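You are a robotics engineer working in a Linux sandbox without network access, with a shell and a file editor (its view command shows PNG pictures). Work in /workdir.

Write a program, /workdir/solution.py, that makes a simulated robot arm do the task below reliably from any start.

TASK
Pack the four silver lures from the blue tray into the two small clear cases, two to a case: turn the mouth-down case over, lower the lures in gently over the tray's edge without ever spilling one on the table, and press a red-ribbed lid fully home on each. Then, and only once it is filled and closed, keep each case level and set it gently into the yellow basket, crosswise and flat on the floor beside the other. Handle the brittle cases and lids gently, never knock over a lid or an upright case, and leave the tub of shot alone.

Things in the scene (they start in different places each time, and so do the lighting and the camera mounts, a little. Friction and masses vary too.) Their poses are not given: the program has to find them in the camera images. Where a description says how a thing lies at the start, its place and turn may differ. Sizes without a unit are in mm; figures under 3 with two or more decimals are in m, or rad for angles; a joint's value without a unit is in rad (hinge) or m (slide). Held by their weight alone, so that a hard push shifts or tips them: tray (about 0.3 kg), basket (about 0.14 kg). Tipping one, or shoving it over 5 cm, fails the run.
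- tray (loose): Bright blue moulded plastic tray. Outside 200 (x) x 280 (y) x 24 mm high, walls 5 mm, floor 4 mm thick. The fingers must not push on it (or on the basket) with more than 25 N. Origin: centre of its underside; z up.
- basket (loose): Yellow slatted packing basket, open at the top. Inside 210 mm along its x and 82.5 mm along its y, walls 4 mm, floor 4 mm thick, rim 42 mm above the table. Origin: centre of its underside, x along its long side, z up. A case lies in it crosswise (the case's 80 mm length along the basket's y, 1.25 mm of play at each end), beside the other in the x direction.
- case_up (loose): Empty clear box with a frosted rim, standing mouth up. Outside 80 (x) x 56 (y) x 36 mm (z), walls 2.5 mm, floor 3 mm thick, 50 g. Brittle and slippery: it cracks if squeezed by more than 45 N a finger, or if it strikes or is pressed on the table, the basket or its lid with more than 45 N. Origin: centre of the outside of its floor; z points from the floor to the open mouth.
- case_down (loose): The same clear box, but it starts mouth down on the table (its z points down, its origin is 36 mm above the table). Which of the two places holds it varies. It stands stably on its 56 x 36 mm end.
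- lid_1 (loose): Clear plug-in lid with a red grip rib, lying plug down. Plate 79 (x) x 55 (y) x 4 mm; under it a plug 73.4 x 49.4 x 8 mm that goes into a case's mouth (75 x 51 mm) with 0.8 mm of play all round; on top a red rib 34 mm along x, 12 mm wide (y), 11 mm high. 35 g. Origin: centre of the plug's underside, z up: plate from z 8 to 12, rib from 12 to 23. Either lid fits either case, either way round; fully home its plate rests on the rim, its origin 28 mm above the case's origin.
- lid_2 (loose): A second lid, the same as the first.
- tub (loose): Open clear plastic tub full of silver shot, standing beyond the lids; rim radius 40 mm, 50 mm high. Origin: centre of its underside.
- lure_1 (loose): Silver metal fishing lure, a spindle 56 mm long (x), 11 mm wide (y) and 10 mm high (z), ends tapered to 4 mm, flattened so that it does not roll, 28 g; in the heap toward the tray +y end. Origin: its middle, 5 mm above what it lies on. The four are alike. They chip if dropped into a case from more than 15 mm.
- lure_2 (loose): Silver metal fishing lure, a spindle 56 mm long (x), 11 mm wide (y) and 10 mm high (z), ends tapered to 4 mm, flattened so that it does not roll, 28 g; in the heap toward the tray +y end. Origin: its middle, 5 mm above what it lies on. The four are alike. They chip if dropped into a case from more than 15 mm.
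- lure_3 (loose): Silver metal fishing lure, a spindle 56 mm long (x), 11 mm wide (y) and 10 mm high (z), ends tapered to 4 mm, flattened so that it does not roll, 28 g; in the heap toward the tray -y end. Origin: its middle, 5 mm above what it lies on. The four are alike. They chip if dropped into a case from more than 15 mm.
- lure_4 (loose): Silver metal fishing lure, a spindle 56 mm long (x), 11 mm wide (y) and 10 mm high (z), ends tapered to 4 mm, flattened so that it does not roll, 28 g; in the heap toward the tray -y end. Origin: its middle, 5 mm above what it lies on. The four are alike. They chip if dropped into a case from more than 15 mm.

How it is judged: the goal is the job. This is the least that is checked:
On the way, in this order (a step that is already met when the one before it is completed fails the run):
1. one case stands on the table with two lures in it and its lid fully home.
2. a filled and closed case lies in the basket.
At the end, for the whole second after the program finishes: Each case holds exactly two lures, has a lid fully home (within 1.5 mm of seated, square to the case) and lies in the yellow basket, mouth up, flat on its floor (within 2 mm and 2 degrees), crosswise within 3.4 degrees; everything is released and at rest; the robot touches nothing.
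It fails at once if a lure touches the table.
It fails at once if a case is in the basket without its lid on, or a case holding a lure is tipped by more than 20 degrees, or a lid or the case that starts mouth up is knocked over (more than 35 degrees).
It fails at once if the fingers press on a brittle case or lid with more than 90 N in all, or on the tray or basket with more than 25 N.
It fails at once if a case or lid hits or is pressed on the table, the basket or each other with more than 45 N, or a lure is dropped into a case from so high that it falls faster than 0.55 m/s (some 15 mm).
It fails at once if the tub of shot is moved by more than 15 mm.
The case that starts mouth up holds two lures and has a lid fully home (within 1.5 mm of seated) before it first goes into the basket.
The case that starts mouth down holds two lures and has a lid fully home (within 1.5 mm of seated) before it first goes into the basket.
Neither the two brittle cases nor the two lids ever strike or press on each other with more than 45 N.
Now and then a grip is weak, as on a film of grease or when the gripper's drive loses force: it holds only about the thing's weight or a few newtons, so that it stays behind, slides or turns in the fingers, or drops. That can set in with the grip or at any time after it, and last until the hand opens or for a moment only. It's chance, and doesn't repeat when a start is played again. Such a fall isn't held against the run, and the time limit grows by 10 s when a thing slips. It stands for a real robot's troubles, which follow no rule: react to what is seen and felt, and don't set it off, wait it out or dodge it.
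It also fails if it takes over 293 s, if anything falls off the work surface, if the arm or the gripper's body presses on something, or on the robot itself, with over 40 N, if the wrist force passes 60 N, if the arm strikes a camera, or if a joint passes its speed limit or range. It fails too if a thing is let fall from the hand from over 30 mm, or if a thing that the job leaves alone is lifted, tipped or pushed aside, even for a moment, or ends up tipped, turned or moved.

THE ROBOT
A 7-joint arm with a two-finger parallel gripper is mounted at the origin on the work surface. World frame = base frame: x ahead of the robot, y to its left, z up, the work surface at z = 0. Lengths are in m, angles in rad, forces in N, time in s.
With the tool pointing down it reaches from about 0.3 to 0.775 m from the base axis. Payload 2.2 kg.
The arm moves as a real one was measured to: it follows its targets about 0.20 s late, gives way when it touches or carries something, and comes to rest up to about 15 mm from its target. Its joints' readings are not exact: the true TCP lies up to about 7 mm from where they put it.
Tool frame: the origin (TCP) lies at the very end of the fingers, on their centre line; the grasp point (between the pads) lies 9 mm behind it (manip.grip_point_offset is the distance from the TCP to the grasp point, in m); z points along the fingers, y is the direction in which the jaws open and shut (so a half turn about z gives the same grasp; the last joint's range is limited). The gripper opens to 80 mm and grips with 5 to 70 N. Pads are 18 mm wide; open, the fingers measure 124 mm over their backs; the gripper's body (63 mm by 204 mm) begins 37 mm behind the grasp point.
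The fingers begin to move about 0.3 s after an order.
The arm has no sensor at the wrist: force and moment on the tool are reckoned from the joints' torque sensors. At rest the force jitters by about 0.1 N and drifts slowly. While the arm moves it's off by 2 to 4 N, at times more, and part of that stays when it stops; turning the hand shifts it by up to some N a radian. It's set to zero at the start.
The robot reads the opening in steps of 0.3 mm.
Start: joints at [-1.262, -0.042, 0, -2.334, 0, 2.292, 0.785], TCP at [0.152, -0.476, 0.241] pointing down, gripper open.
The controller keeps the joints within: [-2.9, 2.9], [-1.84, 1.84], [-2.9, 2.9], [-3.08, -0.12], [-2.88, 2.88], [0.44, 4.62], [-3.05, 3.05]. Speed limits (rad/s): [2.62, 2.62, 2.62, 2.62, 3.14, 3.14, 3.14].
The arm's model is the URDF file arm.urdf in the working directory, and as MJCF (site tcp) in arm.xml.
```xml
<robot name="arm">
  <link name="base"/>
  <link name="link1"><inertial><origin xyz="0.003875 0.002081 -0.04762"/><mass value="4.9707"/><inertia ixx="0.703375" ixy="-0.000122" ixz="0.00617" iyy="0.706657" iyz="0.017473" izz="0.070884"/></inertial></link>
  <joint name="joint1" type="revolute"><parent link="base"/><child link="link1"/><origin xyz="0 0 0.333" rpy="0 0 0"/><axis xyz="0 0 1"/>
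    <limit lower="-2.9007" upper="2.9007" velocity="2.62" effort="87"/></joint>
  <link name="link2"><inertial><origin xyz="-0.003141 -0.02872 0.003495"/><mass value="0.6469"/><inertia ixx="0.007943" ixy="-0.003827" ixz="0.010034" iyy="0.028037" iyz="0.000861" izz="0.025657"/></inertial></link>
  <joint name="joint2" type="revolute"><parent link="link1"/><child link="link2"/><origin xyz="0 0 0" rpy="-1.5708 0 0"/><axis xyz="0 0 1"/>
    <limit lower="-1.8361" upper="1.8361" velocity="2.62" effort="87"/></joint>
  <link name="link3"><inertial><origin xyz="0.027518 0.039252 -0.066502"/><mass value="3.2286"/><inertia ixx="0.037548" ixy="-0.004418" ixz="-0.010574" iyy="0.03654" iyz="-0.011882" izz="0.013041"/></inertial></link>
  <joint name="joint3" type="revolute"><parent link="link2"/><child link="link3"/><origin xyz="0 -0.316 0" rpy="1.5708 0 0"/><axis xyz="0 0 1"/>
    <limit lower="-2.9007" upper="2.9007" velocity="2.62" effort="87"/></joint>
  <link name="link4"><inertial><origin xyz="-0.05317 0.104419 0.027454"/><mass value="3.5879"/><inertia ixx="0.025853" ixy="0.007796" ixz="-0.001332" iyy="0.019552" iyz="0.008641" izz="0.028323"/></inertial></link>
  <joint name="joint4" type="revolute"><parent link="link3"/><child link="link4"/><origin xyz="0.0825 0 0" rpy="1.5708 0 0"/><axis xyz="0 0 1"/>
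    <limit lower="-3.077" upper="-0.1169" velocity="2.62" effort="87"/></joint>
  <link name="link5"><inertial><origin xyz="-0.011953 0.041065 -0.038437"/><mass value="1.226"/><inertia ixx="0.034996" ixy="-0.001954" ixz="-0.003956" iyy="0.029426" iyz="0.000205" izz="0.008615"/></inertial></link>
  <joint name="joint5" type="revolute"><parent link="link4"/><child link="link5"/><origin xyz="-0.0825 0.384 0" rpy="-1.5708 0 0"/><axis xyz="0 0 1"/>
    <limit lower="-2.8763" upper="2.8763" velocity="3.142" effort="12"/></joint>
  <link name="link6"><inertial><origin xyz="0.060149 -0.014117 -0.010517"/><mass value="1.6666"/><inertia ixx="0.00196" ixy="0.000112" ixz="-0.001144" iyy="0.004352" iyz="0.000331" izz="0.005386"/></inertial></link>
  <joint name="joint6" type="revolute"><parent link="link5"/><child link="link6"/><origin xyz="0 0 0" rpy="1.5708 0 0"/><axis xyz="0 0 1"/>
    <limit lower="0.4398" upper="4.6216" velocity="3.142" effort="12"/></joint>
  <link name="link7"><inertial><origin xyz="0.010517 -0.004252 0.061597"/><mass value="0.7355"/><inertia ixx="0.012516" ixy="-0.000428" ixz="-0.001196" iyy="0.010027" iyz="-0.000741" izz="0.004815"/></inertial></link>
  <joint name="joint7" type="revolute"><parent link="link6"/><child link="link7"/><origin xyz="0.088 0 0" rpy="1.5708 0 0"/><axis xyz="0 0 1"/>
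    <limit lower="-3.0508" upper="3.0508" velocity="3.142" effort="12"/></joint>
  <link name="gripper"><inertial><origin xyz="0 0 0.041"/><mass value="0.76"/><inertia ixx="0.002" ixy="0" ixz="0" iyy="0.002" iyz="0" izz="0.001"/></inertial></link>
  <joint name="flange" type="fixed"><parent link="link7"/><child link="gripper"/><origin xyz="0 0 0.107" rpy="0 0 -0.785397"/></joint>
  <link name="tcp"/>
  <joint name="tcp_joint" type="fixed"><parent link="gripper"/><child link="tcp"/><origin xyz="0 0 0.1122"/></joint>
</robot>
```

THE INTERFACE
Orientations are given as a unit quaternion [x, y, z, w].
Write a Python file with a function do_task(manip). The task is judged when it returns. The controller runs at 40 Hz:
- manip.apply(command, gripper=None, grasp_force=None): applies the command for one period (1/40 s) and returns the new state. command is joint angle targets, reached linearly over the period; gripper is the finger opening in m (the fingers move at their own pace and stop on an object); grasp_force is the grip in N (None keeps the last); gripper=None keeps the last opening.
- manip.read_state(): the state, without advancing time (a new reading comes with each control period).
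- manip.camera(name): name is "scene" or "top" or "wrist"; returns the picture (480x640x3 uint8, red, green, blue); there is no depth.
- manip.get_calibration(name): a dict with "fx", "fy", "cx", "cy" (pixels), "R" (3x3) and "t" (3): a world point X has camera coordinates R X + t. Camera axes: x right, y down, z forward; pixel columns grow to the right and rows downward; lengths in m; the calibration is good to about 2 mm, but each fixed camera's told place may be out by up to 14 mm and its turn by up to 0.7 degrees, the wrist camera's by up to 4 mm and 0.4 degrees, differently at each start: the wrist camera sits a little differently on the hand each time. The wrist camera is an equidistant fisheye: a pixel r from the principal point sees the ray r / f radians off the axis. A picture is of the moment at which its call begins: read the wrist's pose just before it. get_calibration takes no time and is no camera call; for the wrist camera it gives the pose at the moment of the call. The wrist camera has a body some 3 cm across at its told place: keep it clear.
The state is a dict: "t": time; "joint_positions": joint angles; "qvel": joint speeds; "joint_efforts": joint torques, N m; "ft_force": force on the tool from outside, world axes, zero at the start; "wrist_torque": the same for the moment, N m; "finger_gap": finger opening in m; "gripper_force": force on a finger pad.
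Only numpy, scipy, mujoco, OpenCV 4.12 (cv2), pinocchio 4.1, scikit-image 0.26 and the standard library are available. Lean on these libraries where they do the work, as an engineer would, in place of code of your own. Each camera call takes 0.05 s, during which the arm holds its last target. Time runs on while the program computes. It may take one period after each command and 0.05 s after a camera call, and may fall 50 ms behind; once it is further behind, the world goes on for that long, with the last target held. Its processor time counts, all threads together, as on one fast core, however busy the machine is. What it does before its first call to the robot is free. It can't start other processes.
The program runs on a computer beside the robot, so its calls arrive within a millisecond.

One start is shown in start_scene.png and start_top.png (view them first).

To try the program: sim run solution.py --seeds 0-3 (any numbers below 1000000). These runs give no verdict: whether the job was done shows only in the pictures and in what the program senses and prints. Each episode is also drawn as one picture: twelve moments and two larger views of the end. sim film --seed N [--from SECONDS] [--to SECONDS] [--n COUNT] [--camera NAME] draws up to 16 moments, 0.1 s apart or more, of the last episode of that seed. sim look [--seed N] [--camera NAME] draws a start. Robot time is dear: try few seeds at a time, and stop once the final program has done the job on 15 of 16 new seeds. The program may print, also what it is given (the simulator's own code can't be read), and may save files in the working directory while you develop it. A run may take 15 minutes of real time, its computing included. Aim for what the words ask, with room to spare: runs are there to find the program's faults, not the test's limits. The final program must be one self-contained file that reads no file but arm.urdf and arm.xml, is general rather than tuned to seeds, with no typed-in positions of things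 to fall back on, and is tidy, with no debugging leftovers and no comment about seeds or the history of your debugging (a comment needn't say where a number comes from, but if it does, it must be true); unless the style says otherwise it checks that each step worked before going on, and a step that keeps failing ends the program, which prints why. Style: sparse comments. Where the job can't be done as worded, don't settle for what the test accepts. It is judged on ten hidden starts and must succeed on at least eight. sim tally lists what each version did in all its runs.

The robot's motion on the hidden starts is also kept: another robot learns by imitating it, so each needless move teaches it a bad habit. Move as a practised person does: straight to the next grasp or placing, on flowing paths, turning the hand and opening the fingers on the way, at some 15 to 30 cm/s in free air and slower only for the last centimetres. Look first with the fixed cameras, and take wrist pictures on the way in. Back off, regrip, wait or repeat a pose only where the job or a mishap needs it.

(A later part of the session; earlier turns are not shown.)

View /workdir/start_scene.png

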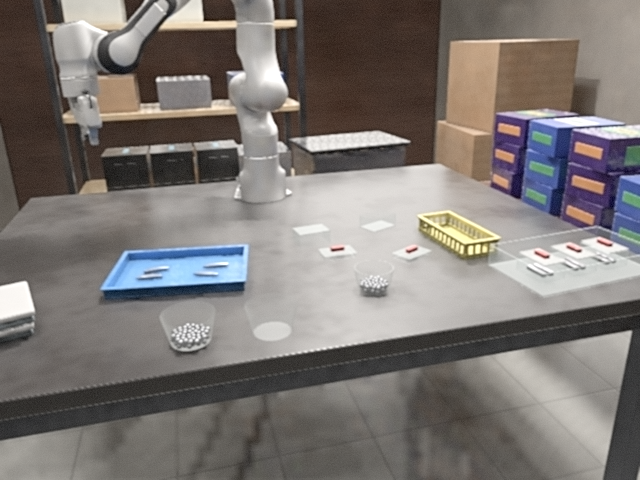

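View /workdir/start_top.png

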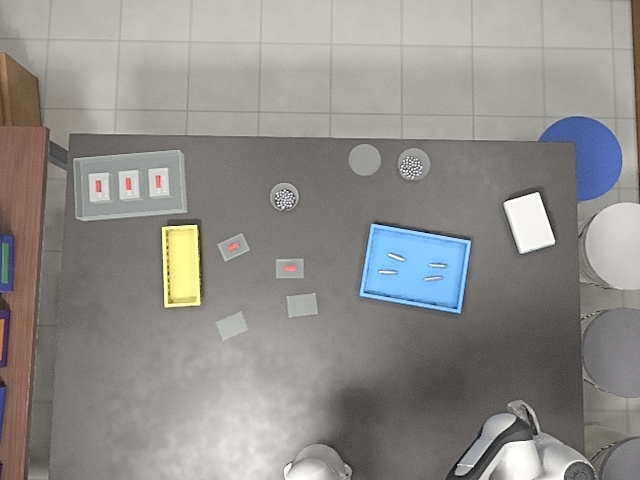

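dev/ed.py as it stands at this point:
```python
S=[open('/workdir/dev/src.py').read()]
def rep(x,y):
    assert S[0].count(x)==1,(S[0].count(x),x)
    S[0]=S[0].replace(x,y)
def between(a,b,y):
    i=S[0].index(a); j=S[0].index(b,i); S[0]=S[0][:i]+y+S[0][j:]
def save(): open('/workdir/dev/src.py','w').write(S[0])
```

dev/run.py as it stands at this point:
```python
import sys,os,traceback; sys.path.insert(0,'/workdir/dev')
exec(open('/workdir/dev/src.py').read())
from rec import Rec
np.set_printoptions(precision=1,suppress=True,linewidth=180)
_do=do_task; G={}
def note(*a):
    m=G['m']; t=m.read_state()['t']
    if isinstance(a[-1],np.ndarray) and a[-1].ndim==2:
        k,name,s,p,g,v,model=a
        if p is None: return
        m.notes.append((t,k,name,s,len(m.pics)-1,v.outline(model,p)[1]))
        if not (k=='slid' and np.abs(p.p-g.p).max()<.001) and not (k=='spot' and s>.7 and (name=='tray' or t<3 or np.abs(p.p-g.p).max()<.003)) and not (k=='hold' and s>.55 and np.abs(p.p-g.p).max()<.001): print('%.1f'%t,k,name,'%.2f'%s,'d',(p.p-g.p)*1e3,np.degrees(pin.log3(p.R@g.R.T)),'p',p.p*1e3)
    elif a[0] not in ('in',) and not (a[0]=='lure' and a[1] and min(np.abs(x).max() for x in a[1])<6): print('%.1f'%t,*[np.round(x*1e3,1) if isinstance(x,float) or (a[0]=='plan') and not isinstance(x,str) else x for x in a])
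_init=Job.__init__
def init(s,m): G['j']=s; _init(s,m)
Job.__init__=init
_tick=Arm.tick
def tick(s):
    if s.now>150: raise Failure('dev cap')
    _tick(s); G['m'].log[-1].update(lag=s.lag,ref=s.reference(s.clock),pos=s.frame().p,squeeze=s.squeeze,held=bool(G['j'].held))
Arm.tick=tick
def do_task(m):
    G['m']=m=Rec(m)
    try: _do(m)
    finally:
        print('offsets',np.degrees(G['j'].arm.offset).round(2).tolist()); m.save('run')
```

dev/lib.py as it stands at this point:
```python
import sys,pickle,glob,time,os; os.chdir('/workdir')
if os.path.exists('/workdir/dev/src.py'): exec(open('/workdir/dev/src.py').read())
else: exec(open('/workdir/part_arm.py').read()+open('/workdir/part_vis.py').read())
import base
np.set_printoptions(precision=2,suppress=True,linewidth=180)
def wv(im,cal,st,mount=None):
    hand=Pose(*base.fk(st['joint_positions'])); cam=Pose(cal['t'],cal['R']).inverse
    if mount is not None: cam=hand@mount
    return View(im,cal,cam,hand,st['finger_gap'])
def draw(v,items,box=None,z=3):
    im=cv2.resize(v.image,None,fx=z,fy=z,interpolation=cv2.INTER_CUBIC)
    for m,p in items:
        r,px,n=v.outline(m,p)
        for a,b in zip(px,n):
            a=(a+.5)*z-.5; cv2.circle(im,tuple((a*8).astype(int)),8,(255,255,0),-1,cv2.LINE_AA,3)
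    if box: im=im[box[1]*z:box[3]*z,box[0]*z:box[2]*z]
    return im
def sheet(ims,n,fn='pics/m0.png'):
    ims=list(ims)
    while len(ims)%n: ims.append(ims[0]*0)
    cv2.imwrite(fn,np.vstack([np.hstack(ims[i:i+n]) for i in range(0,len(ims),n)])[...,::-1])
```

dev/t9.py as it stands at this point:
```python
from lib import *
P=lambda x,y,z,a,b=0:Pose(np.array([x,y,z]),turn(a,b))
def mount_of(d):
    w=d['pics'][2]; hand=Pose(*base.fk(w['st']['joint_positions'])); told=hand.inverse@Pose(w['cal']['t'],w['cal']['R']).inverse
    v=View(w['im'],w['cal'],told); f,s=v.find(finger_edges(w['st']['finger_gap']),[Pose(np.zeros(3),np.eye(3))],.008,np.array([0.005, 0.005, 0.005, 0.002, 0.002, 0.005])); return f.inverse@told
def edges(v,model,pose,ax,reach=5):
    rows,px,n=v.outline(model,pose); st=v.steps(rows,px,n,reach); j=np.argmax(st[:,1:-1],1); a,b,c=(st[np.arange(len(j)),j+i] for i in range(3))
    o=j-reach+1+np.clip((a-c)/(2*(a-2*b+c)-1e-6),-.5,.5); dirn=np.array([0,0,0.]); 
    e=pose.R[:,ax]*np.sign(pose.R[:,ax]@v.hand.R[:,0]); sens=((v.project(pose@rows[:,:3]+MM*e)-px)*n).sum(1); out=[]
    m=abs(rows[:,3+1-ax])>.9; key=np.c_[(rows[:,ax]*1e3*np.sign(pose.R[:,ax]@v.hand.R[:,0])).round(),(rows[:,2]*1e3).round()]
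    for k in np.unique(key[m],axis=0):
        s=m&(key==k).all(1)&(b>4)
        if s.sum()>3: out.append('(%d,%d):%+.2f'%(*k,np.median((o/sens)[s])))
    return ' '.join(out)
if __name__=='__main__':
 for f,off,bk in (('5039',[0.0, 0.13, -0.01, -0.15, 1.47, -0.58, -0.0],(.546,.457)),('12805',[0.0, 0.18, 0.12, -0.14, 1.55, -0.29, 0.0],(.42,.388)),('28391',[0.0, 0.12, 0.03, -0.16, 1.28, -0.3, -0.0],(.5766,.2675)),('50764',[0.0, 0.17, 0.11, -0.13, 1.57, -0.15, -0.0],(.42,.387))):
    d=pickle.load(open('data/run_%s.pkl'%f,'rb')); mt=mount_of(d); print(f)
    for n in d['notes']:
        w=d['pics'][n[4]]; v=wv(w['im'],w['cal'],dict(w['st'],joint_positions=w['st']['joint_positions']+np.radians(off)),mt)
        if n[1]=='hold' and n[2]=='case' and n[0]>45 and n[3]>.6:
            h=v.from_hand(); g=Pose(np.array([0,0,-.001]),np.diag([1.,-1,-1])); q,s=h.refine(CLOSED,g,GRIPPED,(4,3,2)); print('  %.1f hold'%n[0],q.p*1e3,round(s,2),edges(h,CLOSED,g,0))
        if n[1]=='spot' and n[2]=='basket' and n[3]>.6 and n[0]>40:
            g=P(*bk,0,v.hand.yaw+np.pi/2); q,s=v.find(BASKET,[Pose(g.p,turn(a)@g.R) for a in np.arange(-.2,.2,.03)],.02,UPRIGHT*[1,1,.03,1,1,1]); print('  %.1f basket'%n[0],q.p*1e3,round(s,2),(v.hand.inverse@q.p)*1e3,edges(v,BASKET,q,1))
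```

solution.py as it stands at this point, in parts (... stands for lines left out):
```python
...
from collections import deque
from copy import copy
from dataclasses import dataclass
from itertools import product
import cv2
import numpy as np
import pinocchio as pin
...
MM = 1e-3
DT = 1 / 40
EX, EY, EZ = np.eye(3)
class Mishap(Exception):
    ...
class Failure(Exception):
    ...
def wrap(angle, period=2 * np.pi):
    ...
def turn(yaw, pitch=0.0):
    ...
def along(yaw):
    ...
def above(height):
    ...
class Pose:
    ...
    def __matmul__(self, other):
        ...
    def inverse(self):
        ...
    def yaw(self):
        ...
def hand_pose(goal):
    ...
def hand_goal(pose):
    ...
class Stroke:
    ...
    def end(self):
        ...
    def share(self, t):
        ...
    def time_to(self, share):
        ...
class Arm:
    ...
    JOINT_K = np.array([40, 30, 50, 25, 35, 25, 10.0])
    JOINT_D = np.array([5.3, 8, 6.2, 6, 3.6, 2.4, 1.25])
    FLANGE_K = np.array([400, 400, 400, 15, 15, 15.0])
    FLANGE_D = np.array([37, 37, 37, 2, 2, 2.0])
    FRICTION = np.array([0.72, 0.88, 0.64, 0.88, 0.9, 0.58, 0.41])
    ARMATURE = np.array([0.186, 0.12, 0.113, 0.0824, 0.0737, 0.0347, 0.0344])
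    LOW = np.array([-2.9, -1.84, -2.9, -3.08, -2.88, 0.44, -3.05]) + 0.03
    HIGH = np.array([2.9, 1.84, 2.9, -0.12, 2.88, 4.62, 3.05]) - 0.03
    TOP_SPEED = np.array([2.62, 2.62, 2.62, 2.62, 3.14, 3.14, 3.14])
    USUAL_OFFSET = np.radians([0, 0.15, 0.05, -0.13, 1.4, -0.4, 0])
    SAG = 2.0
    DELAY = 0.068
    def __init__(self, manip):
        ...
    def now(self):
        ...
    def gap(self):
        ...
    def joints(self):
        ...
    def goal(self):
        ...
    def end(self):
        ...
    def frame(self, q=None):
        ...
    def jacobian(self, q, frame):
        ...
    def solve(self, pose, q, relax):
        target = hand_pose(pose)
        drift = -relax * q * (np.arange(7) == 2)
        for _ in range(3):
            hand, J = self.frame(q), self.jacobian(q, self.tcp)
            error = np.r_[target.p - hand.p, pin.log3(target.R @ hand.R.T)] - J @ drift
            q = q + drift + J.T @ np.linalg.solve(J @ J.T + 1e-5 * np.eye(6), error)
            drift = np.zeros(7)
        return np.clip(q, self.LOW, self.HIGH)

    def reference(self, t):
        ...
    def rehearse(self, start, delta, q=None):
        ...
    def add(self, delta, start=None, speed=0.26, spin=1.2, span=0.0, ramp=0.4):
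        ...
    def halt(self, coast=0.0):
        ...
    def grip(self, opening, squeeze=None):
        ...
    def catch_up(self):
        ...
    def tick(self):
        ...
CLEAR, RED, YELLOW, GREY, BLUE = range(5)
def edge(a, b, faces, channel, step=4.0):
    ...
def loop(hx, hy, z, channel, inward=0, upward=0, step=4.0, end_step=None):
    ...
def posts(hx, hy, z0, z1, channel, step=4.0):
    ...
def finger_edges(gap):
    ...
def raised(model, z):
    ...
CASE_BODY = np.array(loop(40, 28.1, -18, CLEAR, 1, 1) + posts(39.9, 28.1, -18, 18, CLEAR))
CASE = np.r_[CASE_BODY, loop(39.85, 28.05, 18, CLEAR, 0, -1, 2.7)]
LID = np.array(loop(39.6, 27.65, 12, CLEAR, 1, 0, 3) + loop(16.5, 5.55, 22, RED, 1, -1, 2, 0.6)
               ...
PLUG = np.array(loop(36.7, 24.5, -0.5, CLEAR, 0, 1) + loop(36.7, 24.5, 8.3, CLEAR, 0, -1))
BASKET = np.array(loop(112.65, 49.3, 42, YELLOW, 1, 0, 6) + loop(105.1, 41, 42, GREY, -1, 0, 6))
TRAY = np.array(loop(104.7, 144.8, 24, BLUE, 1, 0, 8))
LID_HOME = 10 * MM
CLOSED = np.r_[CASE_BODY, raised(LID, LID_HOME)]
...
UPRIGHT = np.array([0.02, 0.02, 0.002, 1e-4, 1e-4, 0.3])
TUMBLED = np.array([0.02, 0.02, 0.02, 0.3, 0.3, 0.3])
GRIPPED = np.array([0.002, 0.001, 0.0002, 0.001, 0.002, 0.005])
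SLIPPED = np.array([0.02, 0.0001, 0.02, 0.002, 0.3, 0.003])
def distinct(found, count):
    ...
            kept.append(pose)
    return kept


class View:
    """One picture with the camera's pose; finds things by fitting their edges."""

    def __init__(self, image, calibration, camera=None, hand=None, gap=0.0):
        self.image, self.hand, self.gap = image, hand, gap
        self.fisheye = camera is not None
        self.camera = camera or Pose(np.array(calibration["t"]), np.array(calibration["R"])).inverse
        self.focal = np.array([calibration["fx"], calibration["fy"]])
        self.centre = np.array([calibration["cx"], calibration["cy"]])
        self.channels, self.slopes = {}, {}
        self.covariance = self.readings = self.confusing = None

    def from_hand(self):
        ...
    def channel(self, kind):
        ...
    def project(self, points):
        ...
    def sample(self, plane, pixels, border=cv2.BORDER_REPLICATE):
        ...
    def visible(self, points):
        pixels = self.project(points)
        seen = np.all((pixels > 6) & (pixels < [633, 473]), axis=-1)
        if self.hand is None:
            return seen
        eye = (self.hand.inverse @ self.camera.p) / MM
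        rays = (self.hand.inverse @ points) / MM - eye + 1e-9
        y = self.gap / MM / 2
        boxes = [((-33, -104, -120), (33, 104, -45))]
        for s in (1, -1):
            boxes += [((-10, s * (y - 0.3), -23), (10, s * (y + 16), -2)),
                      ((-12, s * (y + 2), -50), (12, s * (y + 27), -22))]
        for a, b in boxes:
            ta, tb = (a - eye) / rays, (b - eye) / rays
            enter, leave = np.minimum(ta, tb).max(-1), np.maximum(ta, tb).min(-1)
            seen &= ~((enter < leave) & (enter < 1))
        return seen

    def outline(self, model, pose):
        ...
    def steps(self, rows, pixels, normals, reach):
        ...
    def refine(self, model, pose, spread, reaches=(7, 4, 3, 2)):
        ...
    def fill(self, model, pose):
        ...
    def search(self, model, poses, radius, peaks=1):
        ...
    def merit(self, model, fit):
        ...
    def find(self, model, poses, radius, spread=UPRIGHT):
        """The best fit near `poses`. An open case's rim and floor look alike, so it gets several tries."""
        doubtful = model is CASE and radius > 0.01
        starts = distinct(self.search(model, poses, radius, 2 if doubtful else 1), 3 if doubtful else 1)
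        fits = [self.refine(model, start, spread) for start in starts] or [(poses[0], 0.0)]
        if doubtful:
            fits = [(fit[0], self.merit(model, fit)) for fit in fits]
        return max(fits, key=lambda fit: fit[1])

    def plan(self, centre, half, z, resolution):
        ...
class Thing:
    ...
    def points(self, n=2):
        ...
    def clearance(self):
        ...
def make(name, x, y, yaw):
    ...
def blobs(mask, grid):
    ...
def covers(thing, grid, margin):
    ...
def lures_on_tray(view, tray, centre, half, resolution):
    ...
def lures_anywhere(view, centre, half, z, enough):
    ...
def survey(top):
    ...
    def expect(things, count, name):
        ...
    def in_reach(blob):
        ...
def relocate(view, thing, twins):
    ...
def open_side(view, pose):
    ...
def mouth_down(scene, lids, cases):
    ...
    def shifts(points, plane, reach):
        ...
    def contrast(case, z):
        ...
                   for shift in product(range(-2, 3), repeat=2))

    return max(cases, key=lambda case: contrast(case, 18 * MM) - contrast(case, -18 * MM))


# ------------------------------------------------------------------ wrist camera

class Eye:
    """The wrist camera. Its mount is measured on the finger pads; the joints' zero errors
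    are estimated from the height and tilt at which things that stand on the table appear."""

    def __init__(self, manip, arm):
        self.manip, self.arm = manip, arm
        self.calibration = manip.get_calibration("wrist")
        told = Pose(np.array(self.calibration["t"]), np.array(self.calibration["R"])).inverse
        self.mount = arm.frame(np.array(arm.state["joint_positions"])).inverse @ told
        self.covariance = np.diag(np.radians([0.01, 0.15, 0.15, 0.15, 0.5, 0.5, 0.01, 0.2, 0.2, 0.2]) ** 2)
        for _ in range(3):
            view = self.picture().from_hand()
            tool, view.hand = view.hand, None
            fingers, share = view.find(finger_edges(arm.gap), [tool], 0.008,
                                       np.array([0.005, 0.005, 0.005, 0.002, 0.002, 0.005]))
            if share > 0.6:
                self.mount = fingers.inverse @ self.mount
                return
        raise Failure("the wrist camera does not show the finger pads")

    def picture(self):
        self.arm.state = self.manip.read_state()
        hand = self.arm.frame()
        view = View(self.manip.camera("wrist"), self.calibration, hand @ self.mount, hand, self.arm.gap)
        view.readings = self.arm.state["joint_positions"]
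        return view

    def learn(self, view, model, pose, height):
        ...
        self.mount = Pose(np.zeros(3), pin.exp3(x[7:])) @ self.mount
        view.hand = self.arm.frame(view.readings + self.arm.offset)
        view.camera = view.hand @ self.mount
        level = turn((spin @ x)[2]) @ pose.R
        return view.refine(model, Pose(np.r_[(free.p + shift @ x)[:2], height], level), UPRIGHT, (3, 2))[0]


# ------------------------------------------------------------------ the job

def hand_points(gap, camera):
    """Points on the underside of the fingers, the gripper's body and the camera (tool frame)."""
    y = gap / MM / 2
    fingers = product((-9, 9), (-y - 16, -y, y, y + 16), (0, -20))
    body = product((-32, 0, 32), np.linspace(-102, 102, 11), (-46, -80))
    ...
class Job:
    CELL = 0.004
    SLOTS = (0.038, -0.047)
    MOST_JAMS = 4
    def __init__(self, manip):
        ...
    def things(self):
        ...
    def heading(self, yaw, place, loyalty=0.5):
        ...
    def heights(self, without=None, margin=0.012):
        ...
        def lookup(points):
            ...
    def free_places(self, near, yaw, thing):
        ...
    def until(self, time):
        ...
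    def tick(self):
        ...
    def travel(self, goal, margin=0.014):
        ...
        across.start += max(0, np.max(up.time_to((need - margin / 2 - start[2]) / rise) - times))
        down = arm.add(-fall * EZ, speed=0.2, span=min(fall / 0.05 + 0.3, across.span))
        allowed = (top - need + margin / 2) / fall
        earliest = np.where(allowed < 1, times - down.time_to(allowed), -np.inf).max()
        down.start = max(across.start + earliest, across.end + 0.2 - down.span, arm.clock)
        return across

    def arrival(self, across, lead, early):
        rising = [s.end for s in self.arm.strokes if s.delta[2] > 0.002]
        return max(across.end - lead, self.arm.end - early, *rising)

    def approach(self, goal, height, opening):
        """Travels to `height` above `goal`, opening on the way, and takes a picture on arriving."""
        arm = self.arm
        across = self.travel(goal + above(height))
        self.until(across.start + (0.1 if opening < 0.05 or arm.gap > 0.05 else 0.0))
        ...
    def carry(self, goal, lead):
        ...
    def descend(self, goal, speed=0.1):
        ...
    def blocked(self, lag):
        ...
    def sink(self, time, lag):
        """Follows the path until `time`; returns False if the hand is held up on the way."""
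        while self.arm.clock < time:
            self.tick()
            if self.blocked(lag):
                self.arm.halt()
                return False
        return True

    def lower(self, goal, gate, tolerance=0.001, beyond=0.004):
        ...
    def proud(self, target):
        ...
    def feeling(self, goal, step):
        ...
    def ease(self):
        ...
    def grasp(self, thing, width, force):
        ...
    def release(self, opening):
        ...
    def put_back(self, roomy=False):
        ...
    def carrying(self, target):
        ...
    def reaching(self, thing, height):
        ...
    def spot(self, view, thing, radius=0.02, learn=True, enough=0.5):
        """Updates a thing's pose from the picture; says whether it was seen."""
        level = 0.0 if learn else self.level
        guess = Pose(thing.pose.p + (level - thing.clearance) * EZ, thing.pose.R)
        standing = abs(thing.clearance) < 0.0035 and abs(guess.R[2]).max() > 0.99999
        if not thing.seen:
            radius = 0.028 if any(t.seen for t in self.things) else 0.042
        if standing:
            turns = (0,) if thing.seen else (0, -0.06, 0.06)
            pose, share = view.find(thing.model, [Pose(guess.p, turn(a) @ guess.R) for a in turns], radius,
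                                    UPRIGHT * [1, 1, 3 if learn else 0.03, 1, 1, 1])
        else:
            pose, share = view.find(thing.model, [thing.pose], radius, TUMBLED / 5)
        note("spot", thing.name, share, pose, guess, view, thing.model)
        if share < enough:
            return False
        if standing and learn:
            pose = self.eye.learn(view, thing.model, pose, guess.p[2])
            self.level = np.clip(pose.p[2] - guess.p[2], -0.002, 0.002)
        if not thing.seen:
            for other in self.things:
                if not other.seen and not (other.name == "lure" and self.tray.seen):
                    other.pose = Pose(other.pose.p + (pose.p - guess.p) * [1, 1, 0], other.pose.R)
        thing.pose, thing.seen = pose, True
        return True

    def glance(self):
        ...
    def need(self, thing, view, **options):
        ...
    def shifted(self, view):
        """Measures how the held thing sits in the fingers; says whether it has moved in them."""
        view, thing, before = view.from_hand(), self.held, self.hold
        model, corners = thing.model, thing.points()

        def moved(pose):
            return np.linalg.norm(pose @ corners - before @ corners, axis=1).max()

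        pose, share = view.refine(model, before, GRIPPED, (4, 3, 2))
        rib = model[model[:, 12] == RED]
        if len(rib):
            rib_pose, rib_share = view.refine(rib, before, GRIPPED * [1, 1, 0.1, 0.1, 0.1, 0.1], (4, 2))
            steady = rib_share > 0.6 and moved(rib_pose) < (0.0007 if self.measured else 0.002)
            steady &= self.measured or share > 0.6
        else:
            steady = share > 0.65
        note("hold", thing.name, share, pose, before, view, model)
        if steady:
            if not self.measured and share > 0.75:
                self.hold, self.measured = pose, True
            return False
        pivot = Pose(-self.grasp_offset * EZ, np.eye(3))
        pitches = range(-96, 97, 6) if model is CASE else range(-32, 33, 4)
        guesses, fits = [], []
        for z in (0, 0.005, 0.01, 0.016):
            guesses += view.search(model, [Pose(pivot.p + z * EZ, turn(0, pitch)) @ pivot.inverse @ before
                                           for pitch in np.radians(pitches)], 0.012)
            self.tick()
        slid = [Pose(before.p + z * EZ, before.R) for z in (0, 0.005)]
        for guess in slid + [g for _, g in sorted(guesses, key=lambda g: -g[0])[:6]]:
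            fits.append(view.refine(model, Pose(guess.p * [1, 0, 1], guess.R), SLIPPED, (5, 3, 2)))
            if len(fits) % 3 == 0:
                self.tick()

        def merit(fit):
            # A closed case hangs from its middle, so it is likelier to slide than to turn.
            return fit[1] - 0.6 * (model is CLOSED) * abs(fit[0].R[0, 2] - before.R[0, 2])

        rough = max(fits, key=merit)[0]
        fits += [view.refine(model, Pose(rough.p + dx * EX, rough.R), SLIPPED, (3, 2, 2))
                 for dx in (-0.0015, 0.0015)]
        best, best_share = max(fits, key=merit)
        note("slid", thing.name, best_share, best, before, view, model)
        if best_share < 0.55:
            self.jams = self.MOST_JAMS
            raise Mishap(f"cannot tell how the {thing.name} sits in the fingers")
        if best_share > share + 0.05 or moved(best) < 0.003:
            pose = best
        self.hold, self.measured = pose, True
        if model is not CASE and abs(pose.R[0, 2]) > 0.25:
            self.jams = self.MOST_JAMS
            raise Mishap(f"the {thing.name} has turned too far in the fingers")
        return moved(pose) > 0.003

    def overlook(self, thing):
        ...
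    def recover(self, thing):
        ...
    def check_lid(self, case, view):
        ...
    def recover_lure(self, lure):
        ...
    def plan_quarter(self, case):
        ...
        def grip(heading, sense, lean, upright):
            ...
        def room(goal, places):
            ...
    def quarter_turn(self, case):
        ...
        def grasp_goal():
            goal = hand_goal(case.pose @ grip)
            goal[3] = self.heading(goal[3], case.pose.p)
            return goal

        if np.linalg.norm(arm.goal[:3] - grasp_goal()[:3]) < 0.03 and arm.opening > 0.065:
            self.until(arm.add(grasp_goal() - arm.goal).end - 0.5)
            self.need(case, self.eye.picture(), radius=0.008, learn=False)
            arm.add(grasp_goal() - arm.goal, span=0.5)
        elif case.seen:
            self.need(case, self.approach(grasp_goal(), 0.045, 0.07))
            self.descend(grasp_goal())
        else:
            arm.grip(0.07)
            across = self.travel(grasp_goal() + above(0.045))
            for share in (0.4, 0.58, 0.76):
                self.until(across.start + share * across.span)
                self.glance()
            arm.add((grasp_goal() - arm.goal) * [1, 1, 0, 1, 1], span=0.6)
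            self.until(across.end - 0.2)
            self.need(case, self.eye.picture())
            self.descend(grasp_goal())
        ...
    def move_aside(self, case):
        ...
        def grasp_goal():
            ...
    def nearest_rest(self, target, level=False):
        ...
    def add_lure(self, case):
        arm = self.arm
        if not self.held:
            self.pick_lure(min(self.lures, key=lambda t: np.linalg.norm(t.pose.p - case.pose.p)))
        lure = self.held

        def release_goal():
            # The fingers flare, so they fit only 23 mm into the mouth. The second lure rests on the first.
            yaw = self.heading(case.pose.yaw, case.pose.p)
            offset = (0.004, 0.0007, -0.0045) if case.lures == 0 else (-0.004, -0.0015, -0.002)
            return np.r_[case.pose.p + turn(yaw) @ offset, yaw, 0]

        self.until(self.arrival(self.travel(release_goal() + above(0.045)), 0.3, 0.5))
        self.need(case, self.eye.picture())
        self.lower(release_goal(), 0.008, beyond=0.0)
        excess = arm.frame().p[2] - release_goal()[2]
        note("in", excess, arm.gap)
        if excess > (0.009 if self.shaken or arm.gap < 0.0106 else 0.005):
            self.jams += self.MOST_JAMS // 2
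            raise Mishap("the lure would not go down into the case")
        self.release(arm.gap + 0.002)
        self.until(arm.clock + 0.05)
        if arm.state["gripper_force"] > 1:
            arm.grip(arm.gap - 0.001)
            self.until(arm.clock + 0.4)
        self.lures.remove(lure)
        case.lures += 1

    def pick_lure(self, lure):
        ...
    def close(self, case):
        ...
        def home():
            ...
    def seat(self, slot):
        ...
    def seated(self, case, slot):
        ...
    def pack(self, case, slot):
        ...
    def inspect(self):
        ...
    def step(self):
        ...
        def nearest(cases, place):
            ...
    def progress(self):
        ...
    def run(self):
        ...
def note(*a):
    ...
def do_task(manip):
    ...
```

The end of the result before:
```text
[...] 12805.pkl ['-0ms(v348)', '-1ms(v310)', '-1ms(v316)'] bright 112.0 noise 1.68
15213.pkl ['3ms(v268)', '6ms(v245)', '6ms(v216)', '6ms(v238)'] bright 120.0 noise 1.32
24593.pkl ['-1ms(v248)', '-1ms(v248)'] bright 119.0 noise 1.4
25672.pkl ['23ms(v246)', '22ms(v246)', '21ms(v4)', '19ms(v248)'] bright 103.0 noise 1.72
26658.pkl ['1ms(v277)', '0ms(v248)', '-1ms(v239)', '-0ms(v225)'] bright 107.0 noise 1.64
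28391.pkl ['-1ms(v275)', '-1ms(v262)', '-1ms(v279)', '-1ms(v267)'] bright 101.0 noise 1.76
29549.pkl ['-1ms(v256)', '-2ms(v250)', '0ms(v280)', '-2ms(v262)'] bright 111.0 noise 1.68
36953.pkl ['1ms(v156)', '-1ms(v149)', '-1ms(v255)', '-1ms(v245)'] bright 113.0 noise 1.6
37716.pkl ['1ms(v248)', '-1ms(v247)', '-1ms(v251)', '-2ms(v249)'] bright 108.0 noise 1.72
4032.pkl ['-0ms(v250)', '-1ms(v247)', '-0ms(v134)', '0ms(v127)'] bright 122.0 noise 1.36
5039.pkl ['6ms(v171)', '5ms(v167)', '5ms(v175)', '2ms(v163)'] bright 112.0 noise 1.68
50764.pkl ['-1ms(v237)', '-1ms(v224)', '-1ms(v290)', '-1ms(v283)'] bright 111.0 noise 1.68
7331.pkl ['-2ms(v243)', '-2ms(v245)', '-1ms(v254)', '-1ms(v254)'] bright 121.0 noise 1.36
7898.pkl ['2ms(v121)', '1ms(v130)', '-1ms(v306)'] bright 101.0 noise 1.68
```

```bash
cd /workdir/dev; python3 - <<'E'
from ed import *
between('class Eye:','        for _ in range(3):\n            view = self.picture()','''class Eye:
    """The wrist camera. Its mount is measured on the finger pads. The joints' zero errors, the mount's
    turn and the shutter's delay are estimated from how things that stand still on the table appear."""

    def __init__(self, manip, arm):
        self.manip, self.arm = manip, arm
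        self.calibration = manip.get_calibration("wrist")
        told = Pose(np.array(self.calibration["t"]), np.array(self.calibration["R"])).inverse
        self.mount = arm.frame(np.array(arm.state["joint_positions"])).inverse @ told
        self.delay = 0.003
        angles = np.radians([0.01, 0.15, 0.15, 0.15, 0.5, 0.5, 0.01, 0.2, 0.2, 0.2])
        self.covariance = np.diag(np.r_[angles, 0.012] ** 2)
        self.sightings = {}
''')
between('    def picture(self):','# ------------------------------------------------------------------ the job','''    @property
    def timed(self):
        return self.covariance[-1, -1] < 0.003 ** 2

    def place(self, view):
        state = view.state
        joints = state["joint_positions"] + self.arm.offset - self.delay * state["qvel"]
        view.hand = self.arm.frame(joints)
        view.camera = view.hand @ self.mount
        return joints

    def picture(self):
        self.arm.state = self.manip.read_state()
        view = View(self.manip.camera("wrist"), self.calibration, self.arm.state)
        self.place(view)
        return view

    def learn(self, view, thing, pose, height):
        """One Kalman update from a thing that stands level at `height`; returns its pose."""
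        free, _ = fit = view.refine(thing.model, pose, TUMBLED, (4, 3, 2))
        J = self.arm.jacobian(self.place(view), self.arm.tcp)
        effect = np.c_[J, np.r_[np.zeros((3, 3)), view.hand.R], -J @ view.state["qvel"]]
        effect[:3] += np.cross(effect[3:].T, free.p - view.hand.p).T
        unseen = free.p[:2], effect[:2], np.eye(2)
        was, was_effect, was_noise = self.sightings.get(thing, unseen)
        H = np.r_[effect[:2] - was_effect, effect[2:5]]
        miss = np.r_[np.r_[was, height] - free.p, -pin.log3(free.R @ pose.R.T)[:2]]
        S = H @ self.covariance @ H.T + view.covariance[:5, :5] + np.diag([4e-4, 4e-4, 6e-4, 3e-3, 3e-3]) ** 2
        S[:2, :2] += was_noise
        note("learn", thing.name, miss * 1e3, self.delay, np.sqrt(self.covariance[-1, -1]), round(miss @ np.linalg.solve(S, miss)), view.merit(thing.model, fit))
        if view.merit(thing.model, fit) < 0.65 or miss @ np.linalg.solve(S, miss) > 25:
            return pose
        gain = self.covariance @ H.T @ np.linalg.inv(S)
        x = gain @ miss
        self.covariance -= gain @ H @ self.covariance
        self.arm.offset = self.arm.offset + x[:7]
        self.mount = Pose(np.zeros(3), pin.exp3(x[7:10])) @ self.mount
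        self.delay += x[10]
        self.sightings[thing] = free.p[:2], effect[:2], view.covariance[:2, :2]
        self.sightings = {t: (p + e @ x, e, noise) for t, (p, e, noise) in self.sightings.items()}
        self.place(view)
        level = Pose(np.r_[self.sightings[thing][0], height], turn(effect[5] @ x) @ pose.R)
        return view.refine(thing.model, level, UPRIGHT, (3, 2))[0]


''')
rep("""    def __init__(self, image, calibration, camera=None, hand=None, gap=0.0):
        self.image, self.hand, self.gap = image, hand, gap
        self.fisheye = camera is not None
        self.camera = camera or Pose(np.array(calibration["t"]), np.array(calibration["R"])).inverse
""","""    def __init__(self, image, calibration, state=None):
        self.image, self.state = image, state
        self.fisheye = state is not None
        self.camera = Pose(np.array(calibration["t"]), np.array(calibration["R"])).inverse
""")
rep("self.covariance = self.readings = self.confusing = None","self.hand = self.covariance = self.confusing = None")
rep("y = self.gap / MM / 2\n        boxes","y = self.state[\"finger_gap\"] / MM / 2\n        boxes")
rep("self.eye.learn(view, thing.model, pose, guess.p[2])","self.eye.learn(view, thing, pose, guess.p[2])")
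rep('''        """Follows the path until `time`; returns False if the hand is held up on the way."""
''','''        """Follows the path until `time`; returns False if the hand is held up on the way."""
        self.eye.sightings.clear()
''')
rep('''    def arrival(self, across, lead, early):
''','''    def arrival(self, across, lead, early):
        """When to take the picture at the end of a move: nearly at rest until the shutter's delay is known."""
        lead = lead if self.eye.timed else min(lead, 0.0)
''')
rep("""            self.until(across.end - 0.2)
            self.need(case, self.eye.picture())
""","""            self.until(across.end - 0.35)
            self.spot(self.eye.picture(), case, enough=0.65)
            self.until(across.end - 0.02)
            self.need(case, self.eye.picture())
""")
rep("for share in (0.4, 0.58, 0.76):","for share in (0.4, 0.56, 0.72):")
rep("above(0.045)), 0.3, 0.5))","above(0.045)), 0.2, 0.45))")
rep("""        doubtful = model is CASE and radius > 0.01
""","""        doubtful = radius > 0.01
""")
rep('''"""The best fit near `poses`. An open case's rim and floor look alike, so it gets several tries."""''','''"""The best fit near `poses`. A wide search may take one edge for another, so it gets several tries."""''')
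rep("if best_share < 0.55:","if best_share < (0.4 if moved(best) < 0.003 else 0.55):")
rep("best_share > share + 0.05 or","best_share > share + 0.1 or")
save()
E
python3 - <<'E'
s=open('lib.py').read()
s=s.replace("    return View(im,cal,cam,hand,st['finger_gap'])","    v=View(im,cal,st); v.camera,v.hand=cam,hand; return v"); open('lib.py','w').write(s)
s=open('t9.py').read()
s=s.replace("v=View(w['im'],w['cal'],told);","v=View(w['im'],w['cal'],w['st']); v.camera=told;"); open('t9.py','w').write(s)
E
cd ..; sim run dev/run.py --seeds 26,28 | cut -c1-170 | grep -v "plan \|drawn" | head -150
```

```text
seed 26: ran (72.98 s, 0.23 s of it while the program computed)
  peaks (forces smoothed over 0.04 s; joint_speed as a share of its limit): {'wrist_N': 8.83, 'joint_speed': 0.44}
  printed:
    2.7 spot lid 0.68 d [22.  -4.7  4.3] [0.  0.  0.7] p [528.7  99.7   4.3]
    2.7 spot case 0.65 d [20.7 -5.1  0.3] [-0.  0. -0.] p [453.8 -12.6  18.3]
    3.3 spot case 0.78 d [16.6 -3.2  1.6] [-0.  -0.   0.1] p [606.5 168.4  19.6]
    3.3 learn case [ 0.   0.  -1.6 32.9 -0.1] 3.0 12.0 11 795.8
    3.6 learn case [  1.2   2.1   2.5 -26.6   1.4] 8.2 11.5 24 857.9
    7.4 set 1.2
    9.2 spot case 0.68 d [-1.5  2.6  0. ] [ 0.   0.  -1.2] p [603.3 189.2  39.1]
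    12.7 set 1.4
    15.2 spot tray 0.51 d [  5.6 -19.6   0.1] [ 0.   0.  -0.5] p [ 512.3 -248.5    0.1]
    15.2 lure [array([ 6.5, -9.4,  0. ])]
    18.4 spot case 0.87 d [ 0.   3.9 -0.7] [ 0.  -0.  -0.2] p [584.3 253.4  17.3]
    18.4 learn case [ 0.   0.   0.7 -2.9  5. ] 16.8 1.8 1 862.5
    22.4 learn tray [ 0.   0.  -0.2  0.5  6.6] 16.8 1.8 0 1000.0
    22.4 lure [array([-5.6, 11.6,  0. ])]
    25.6 learn case [ 0.   0.   0.3 -5.6  6. ] 16.8 1.8 1 840.0
    30.0 learn tray [ 0.   0.  -0.2  2.9 -0.2] 16.8 1.8 0 1000.0
    30.0 lure [array([ 2.3, -6.8,  0. ])]
    32.7 learn case [  0.    0.   -0.2   2.6 -11.3] 16.8 1.8 1 817.5
    36.0 learn tray [0.  0.  0.1 0.4 0.1] 16.8 1.8 0 1000.0
    38.7 learn case [  0.    0.   -0.9 -24.6   6.3] 16.9 1.8 11 816.9
    41.5 learn lid [ 0.   0.  -1.4 -8.4  8.8] 16.9 1.8 6 948.7
    45.0 proud -0.3 -0.1 [-0.8 -0.  -2. ] 1.1
    47.2 learn lid [ 0.   0.  -2.1 -9.8 20.9] 16.8 1.8 14 788.5
    50.0 spot case 0.65 d [-1.4  1.4 -0. ] [-0.   0.   0.3] p [583.  253.3  19.1]
    51.7 proud -0.2 -0.1 [-0.5 -0.2 -2. ] 1.1
    54.6 slid case 0.84 d [-1.   0.   2.1] [ 0.   0.2 -0. ] p [-1.   0.   1.6]
    55.2 spot basket 0.68 d [-5.3  0.   0.4] [-0.   0.   0.5] p [514.7 442.1   0.4]
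    55.2 learn basket [ 0.   0.  -0.2 -1.6 -5.6] 16.9 1.8 1 685.8
    57.8 proud -1.1 -0.9 [-0.5 -0.1 -1.8] 0.2
    62.1 hold case 0.83 d [-1.4 -0.1  0.1] [ 0. -0. -0.] p [-1.4 -0.1 -0.6]
    63.9 spot basket 0.68 d [ 0.1 -1.9 -1.6] [ 0.   0.  -0.2] p [515.2 440.   -1.6]
    63.9 learn basket [ 0.   0.   1.1 -8.1 -4.8] 16.8 1.8 6 682.2
    65.0 proud 39.2 39.2 [-0.2 -0.5 -1.9] -1.3
    65.0 s: the case did not reach the basket's floor
    65.4 learn basket [  0.    0.    1.2 -15.6  -3.5] 16.9 1.8 12 741.0
    66.4 proud 39.6 39.6 [-0.3 -0.2 -1.7] -1.5
    66.4 s: the case did not reach the basket's floor
    66.9 learn basket [  0.    0.    1.  -13.7  -3.5] 16.4 1.8 9 740.5
    67.8 proud 39.7 39.8 [-0.3 -0.1 -1.8] -1.3
    67.8 s: the case did not reach the basket's floor
    68.3 learn basket [  0.    0.    0.4 -14.3  -6.5] 16.1 1.8 7 710.1
    70.2 proud 1.9 2.0 [-0.4 -0.3 -2.1] -1.1
    71.6 final case 0.83 d [ 1.3 -1.4 -0. ] [-0.   0.1  0.2] p [554.9 437.4  21.2]
    71.6 final case 0.82 d [-0.2 -0.2 -1.5] [-0.   0.1 -0. ] p [469.7 444.   21.3]
    offsets [0.0, 0.19, 0.06, -0.13, 1.72, -0.36, -0.0]
    saved /workdir/data/run_25672.pkl
seed 28: ran (76.45 s, 1.2 s of it while the program computed)
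  peaks (forces smoothed over 0.04 s; joint_speed as a share of its limit): {'wrist_N': 9.91, 'joint_speed': 0.78}
  printed:
    2.7 learn case [ 0.   0.  -2.  -8.9  0.5] 3.0 12.0 1 982.9
    3.2 learn case [ 0.1 -0.8 -0.4 -3.3  1.5] -1.0 8.9 1 976.4
    3.5 learn case [-0.2 -0.1  0.4  3.6 -0.1] -1.8 2.5 1 992.8
    7.4 set 0.8
    13.2 set 6.4
    14.9 learn tray [ 0.   0.   1.  -1.4 -1.7] -2.4 1.9 1 1000.0
    17.2 spot case 0.72 d [ 3.4 -0.2  0.2] [-0.  0. -0.] p [616.8 102.4  18.2]
    17.2 learn case [  0.    0.    1.1   3.6 -26.4] -2.3 1.8 7 662.8
    20.2 learn tray [ 0.   0.  -0.6 -0.9  1. ] -3.2 1.7 1 1000.0
    22.6 learn case [  0.    0.   -0.2   4.6 -12.2] -2.9 1.6 4 720.8
    26.0 learn tray [ 0.   0.  -0.5 -0.   0. ] -3.5 1.6 0 1000.0
    28.7 learn case [ 0.   0.   0.6 -4.8  7.1] -3.3 1.6 2 860.1
    32.1 learn tray [ 0.   0.   0.6  0.6 -0.1] -3.3 1.6 1 1000.0
    34.8 learn case [ 0.   0.   0.3 -5.2  6.8] -3.2 1.5 1 800.4
    38.1 learn lid [  0.    0.   -1.2  -1.9 -10.9] -3.1 1.5 4 965.3
    40.3 spot case 0.57 d [ 0.   0.3 -0. ] [-0.  -0.  -0.1] p [618.  103.   18.8]
    41.9 proud -0.4 -0.3 [-0.4 -0.1 -1.8] 0.8
    43.7 learn lid [ 0.   0.  -0.1 -5.6 -5.2] -3.4 1.5 1 1000.0
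    47.4 hold lid 0.53 d [ 1.8 -0.2  0. ] [-0. -0. -0.] p [ 1.4  0.1 13.8]
    47.6 slid lid 0.86 d [ 0.8 -0.4  2.1] [ 0.   0.6 -0. ] p [ 0.4 -0.  15.9]
    47.6 proud 0.1 1.3 [-1.3 -0.3 -3.9] -0.1
    51.4 spot basket 0.77 d [ 0.7  4.1 -1. ] [ 0.   0.  -1.1] p [427.5 331.9  -1. ]
    51.4 learn basket [  0.    0.    0.9 -11.3   3.2] -3.2 1.5 8 766.8
    53.5 proud 1.0 1.1 [-0.4 -0.3 -1.6] -0.8
    55.6 spot case 0.68 d [ 0.8 -0.8  0. ] [0.  0.  1.5] p [619.8 102.4  17.2]
    58.4 learn basket [ 0.   0.   0.3  4.1 11. ] -2.9 1.5 3 785.6
    60.7 hold case 0.50 d [0.3 0.4 0. ] [-0. -0.  0.] p [ 0.3  0.4 -0.8]
    60.8 slid case 0.68 d [-5.6 -0.   0. ] [-0. -9. -0.] p [-5.6 -0.  -0.8]
    60.8 proud -8.1 5.2 [-0.6 -0.4 -3.7] 0.2
    60.8 s: the case did not reach the basket's floor
    61.5 hold case 0.54 d [ 0.1 -0.2 -0. ] [-0. -0.  0.] p [-5.5 -0.2 -0.8]
    61.6 hold case 0.51 d [ 0.1 -0.1 -0. ] [-0.  0.  0.] p [-5.5 -0.1 -0.8]
    61.6 learn basket [ 0.   0.  -0.1 -8.8  5.3] -3.0 1.5 1 772.2
    63.1 hold case 0.32 d [ 1.3 -0.5  0. ] [-0. -0. -0.] p [-4.3 -0.5 -0.8]
    63.2 slid case 0.65 d [6.8 0.  0.7] [-0.  13.9  0.1] p [ 1.2  0.  -0.1]
    63.2 proud 6.2 27.9 [-4.  -0.1 -4. ] 0.3
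    63.2 s: the case did not reach the basket's floor
    63.8 hold case 0.20 d [-0.2 -0.1  0. ] [-0. -0.  0.] p [ 1.  -0.1 -0.1]
    64.0 slid case 0.75 d [ 2.2 -0.   0.8] [-0.  16.6  0. ] p [3.4 0.  0.7]
    64.0 s: the case has turned too far in the fingers
    69.1 recover case 0.87 d [2.4 1.5 1.8] [-0.   0.1 -0. ] p [403.1 207.5  18. ]
    69.1 rise [0.6 1.5 1.8 2.6] 1000.0
    71.5 learn basket [ 0.   0.  -0.3 -5.1 -0.1] -2.9 1.5 1 825.6
    73.7 proud 0.1 0.3 [-0.5 -0.3 -1.8] 0.2
    75.0 final case 0.75 d [1.8 4.3 0.7] [-0.   0.1 -1.9] p [467.  340.5  22.9]
    75.0 final case 0.71 d [ 1.5  0.6 -0.3] [-0.1  0.1  0.2] p [381.9 332.2  22. ]
    offsets [0.0, 0.17, 0.05, -0.17, 1.27, -0.22, 0.0]
    saved /workdir/data/run_34430.pkl
2 run
```

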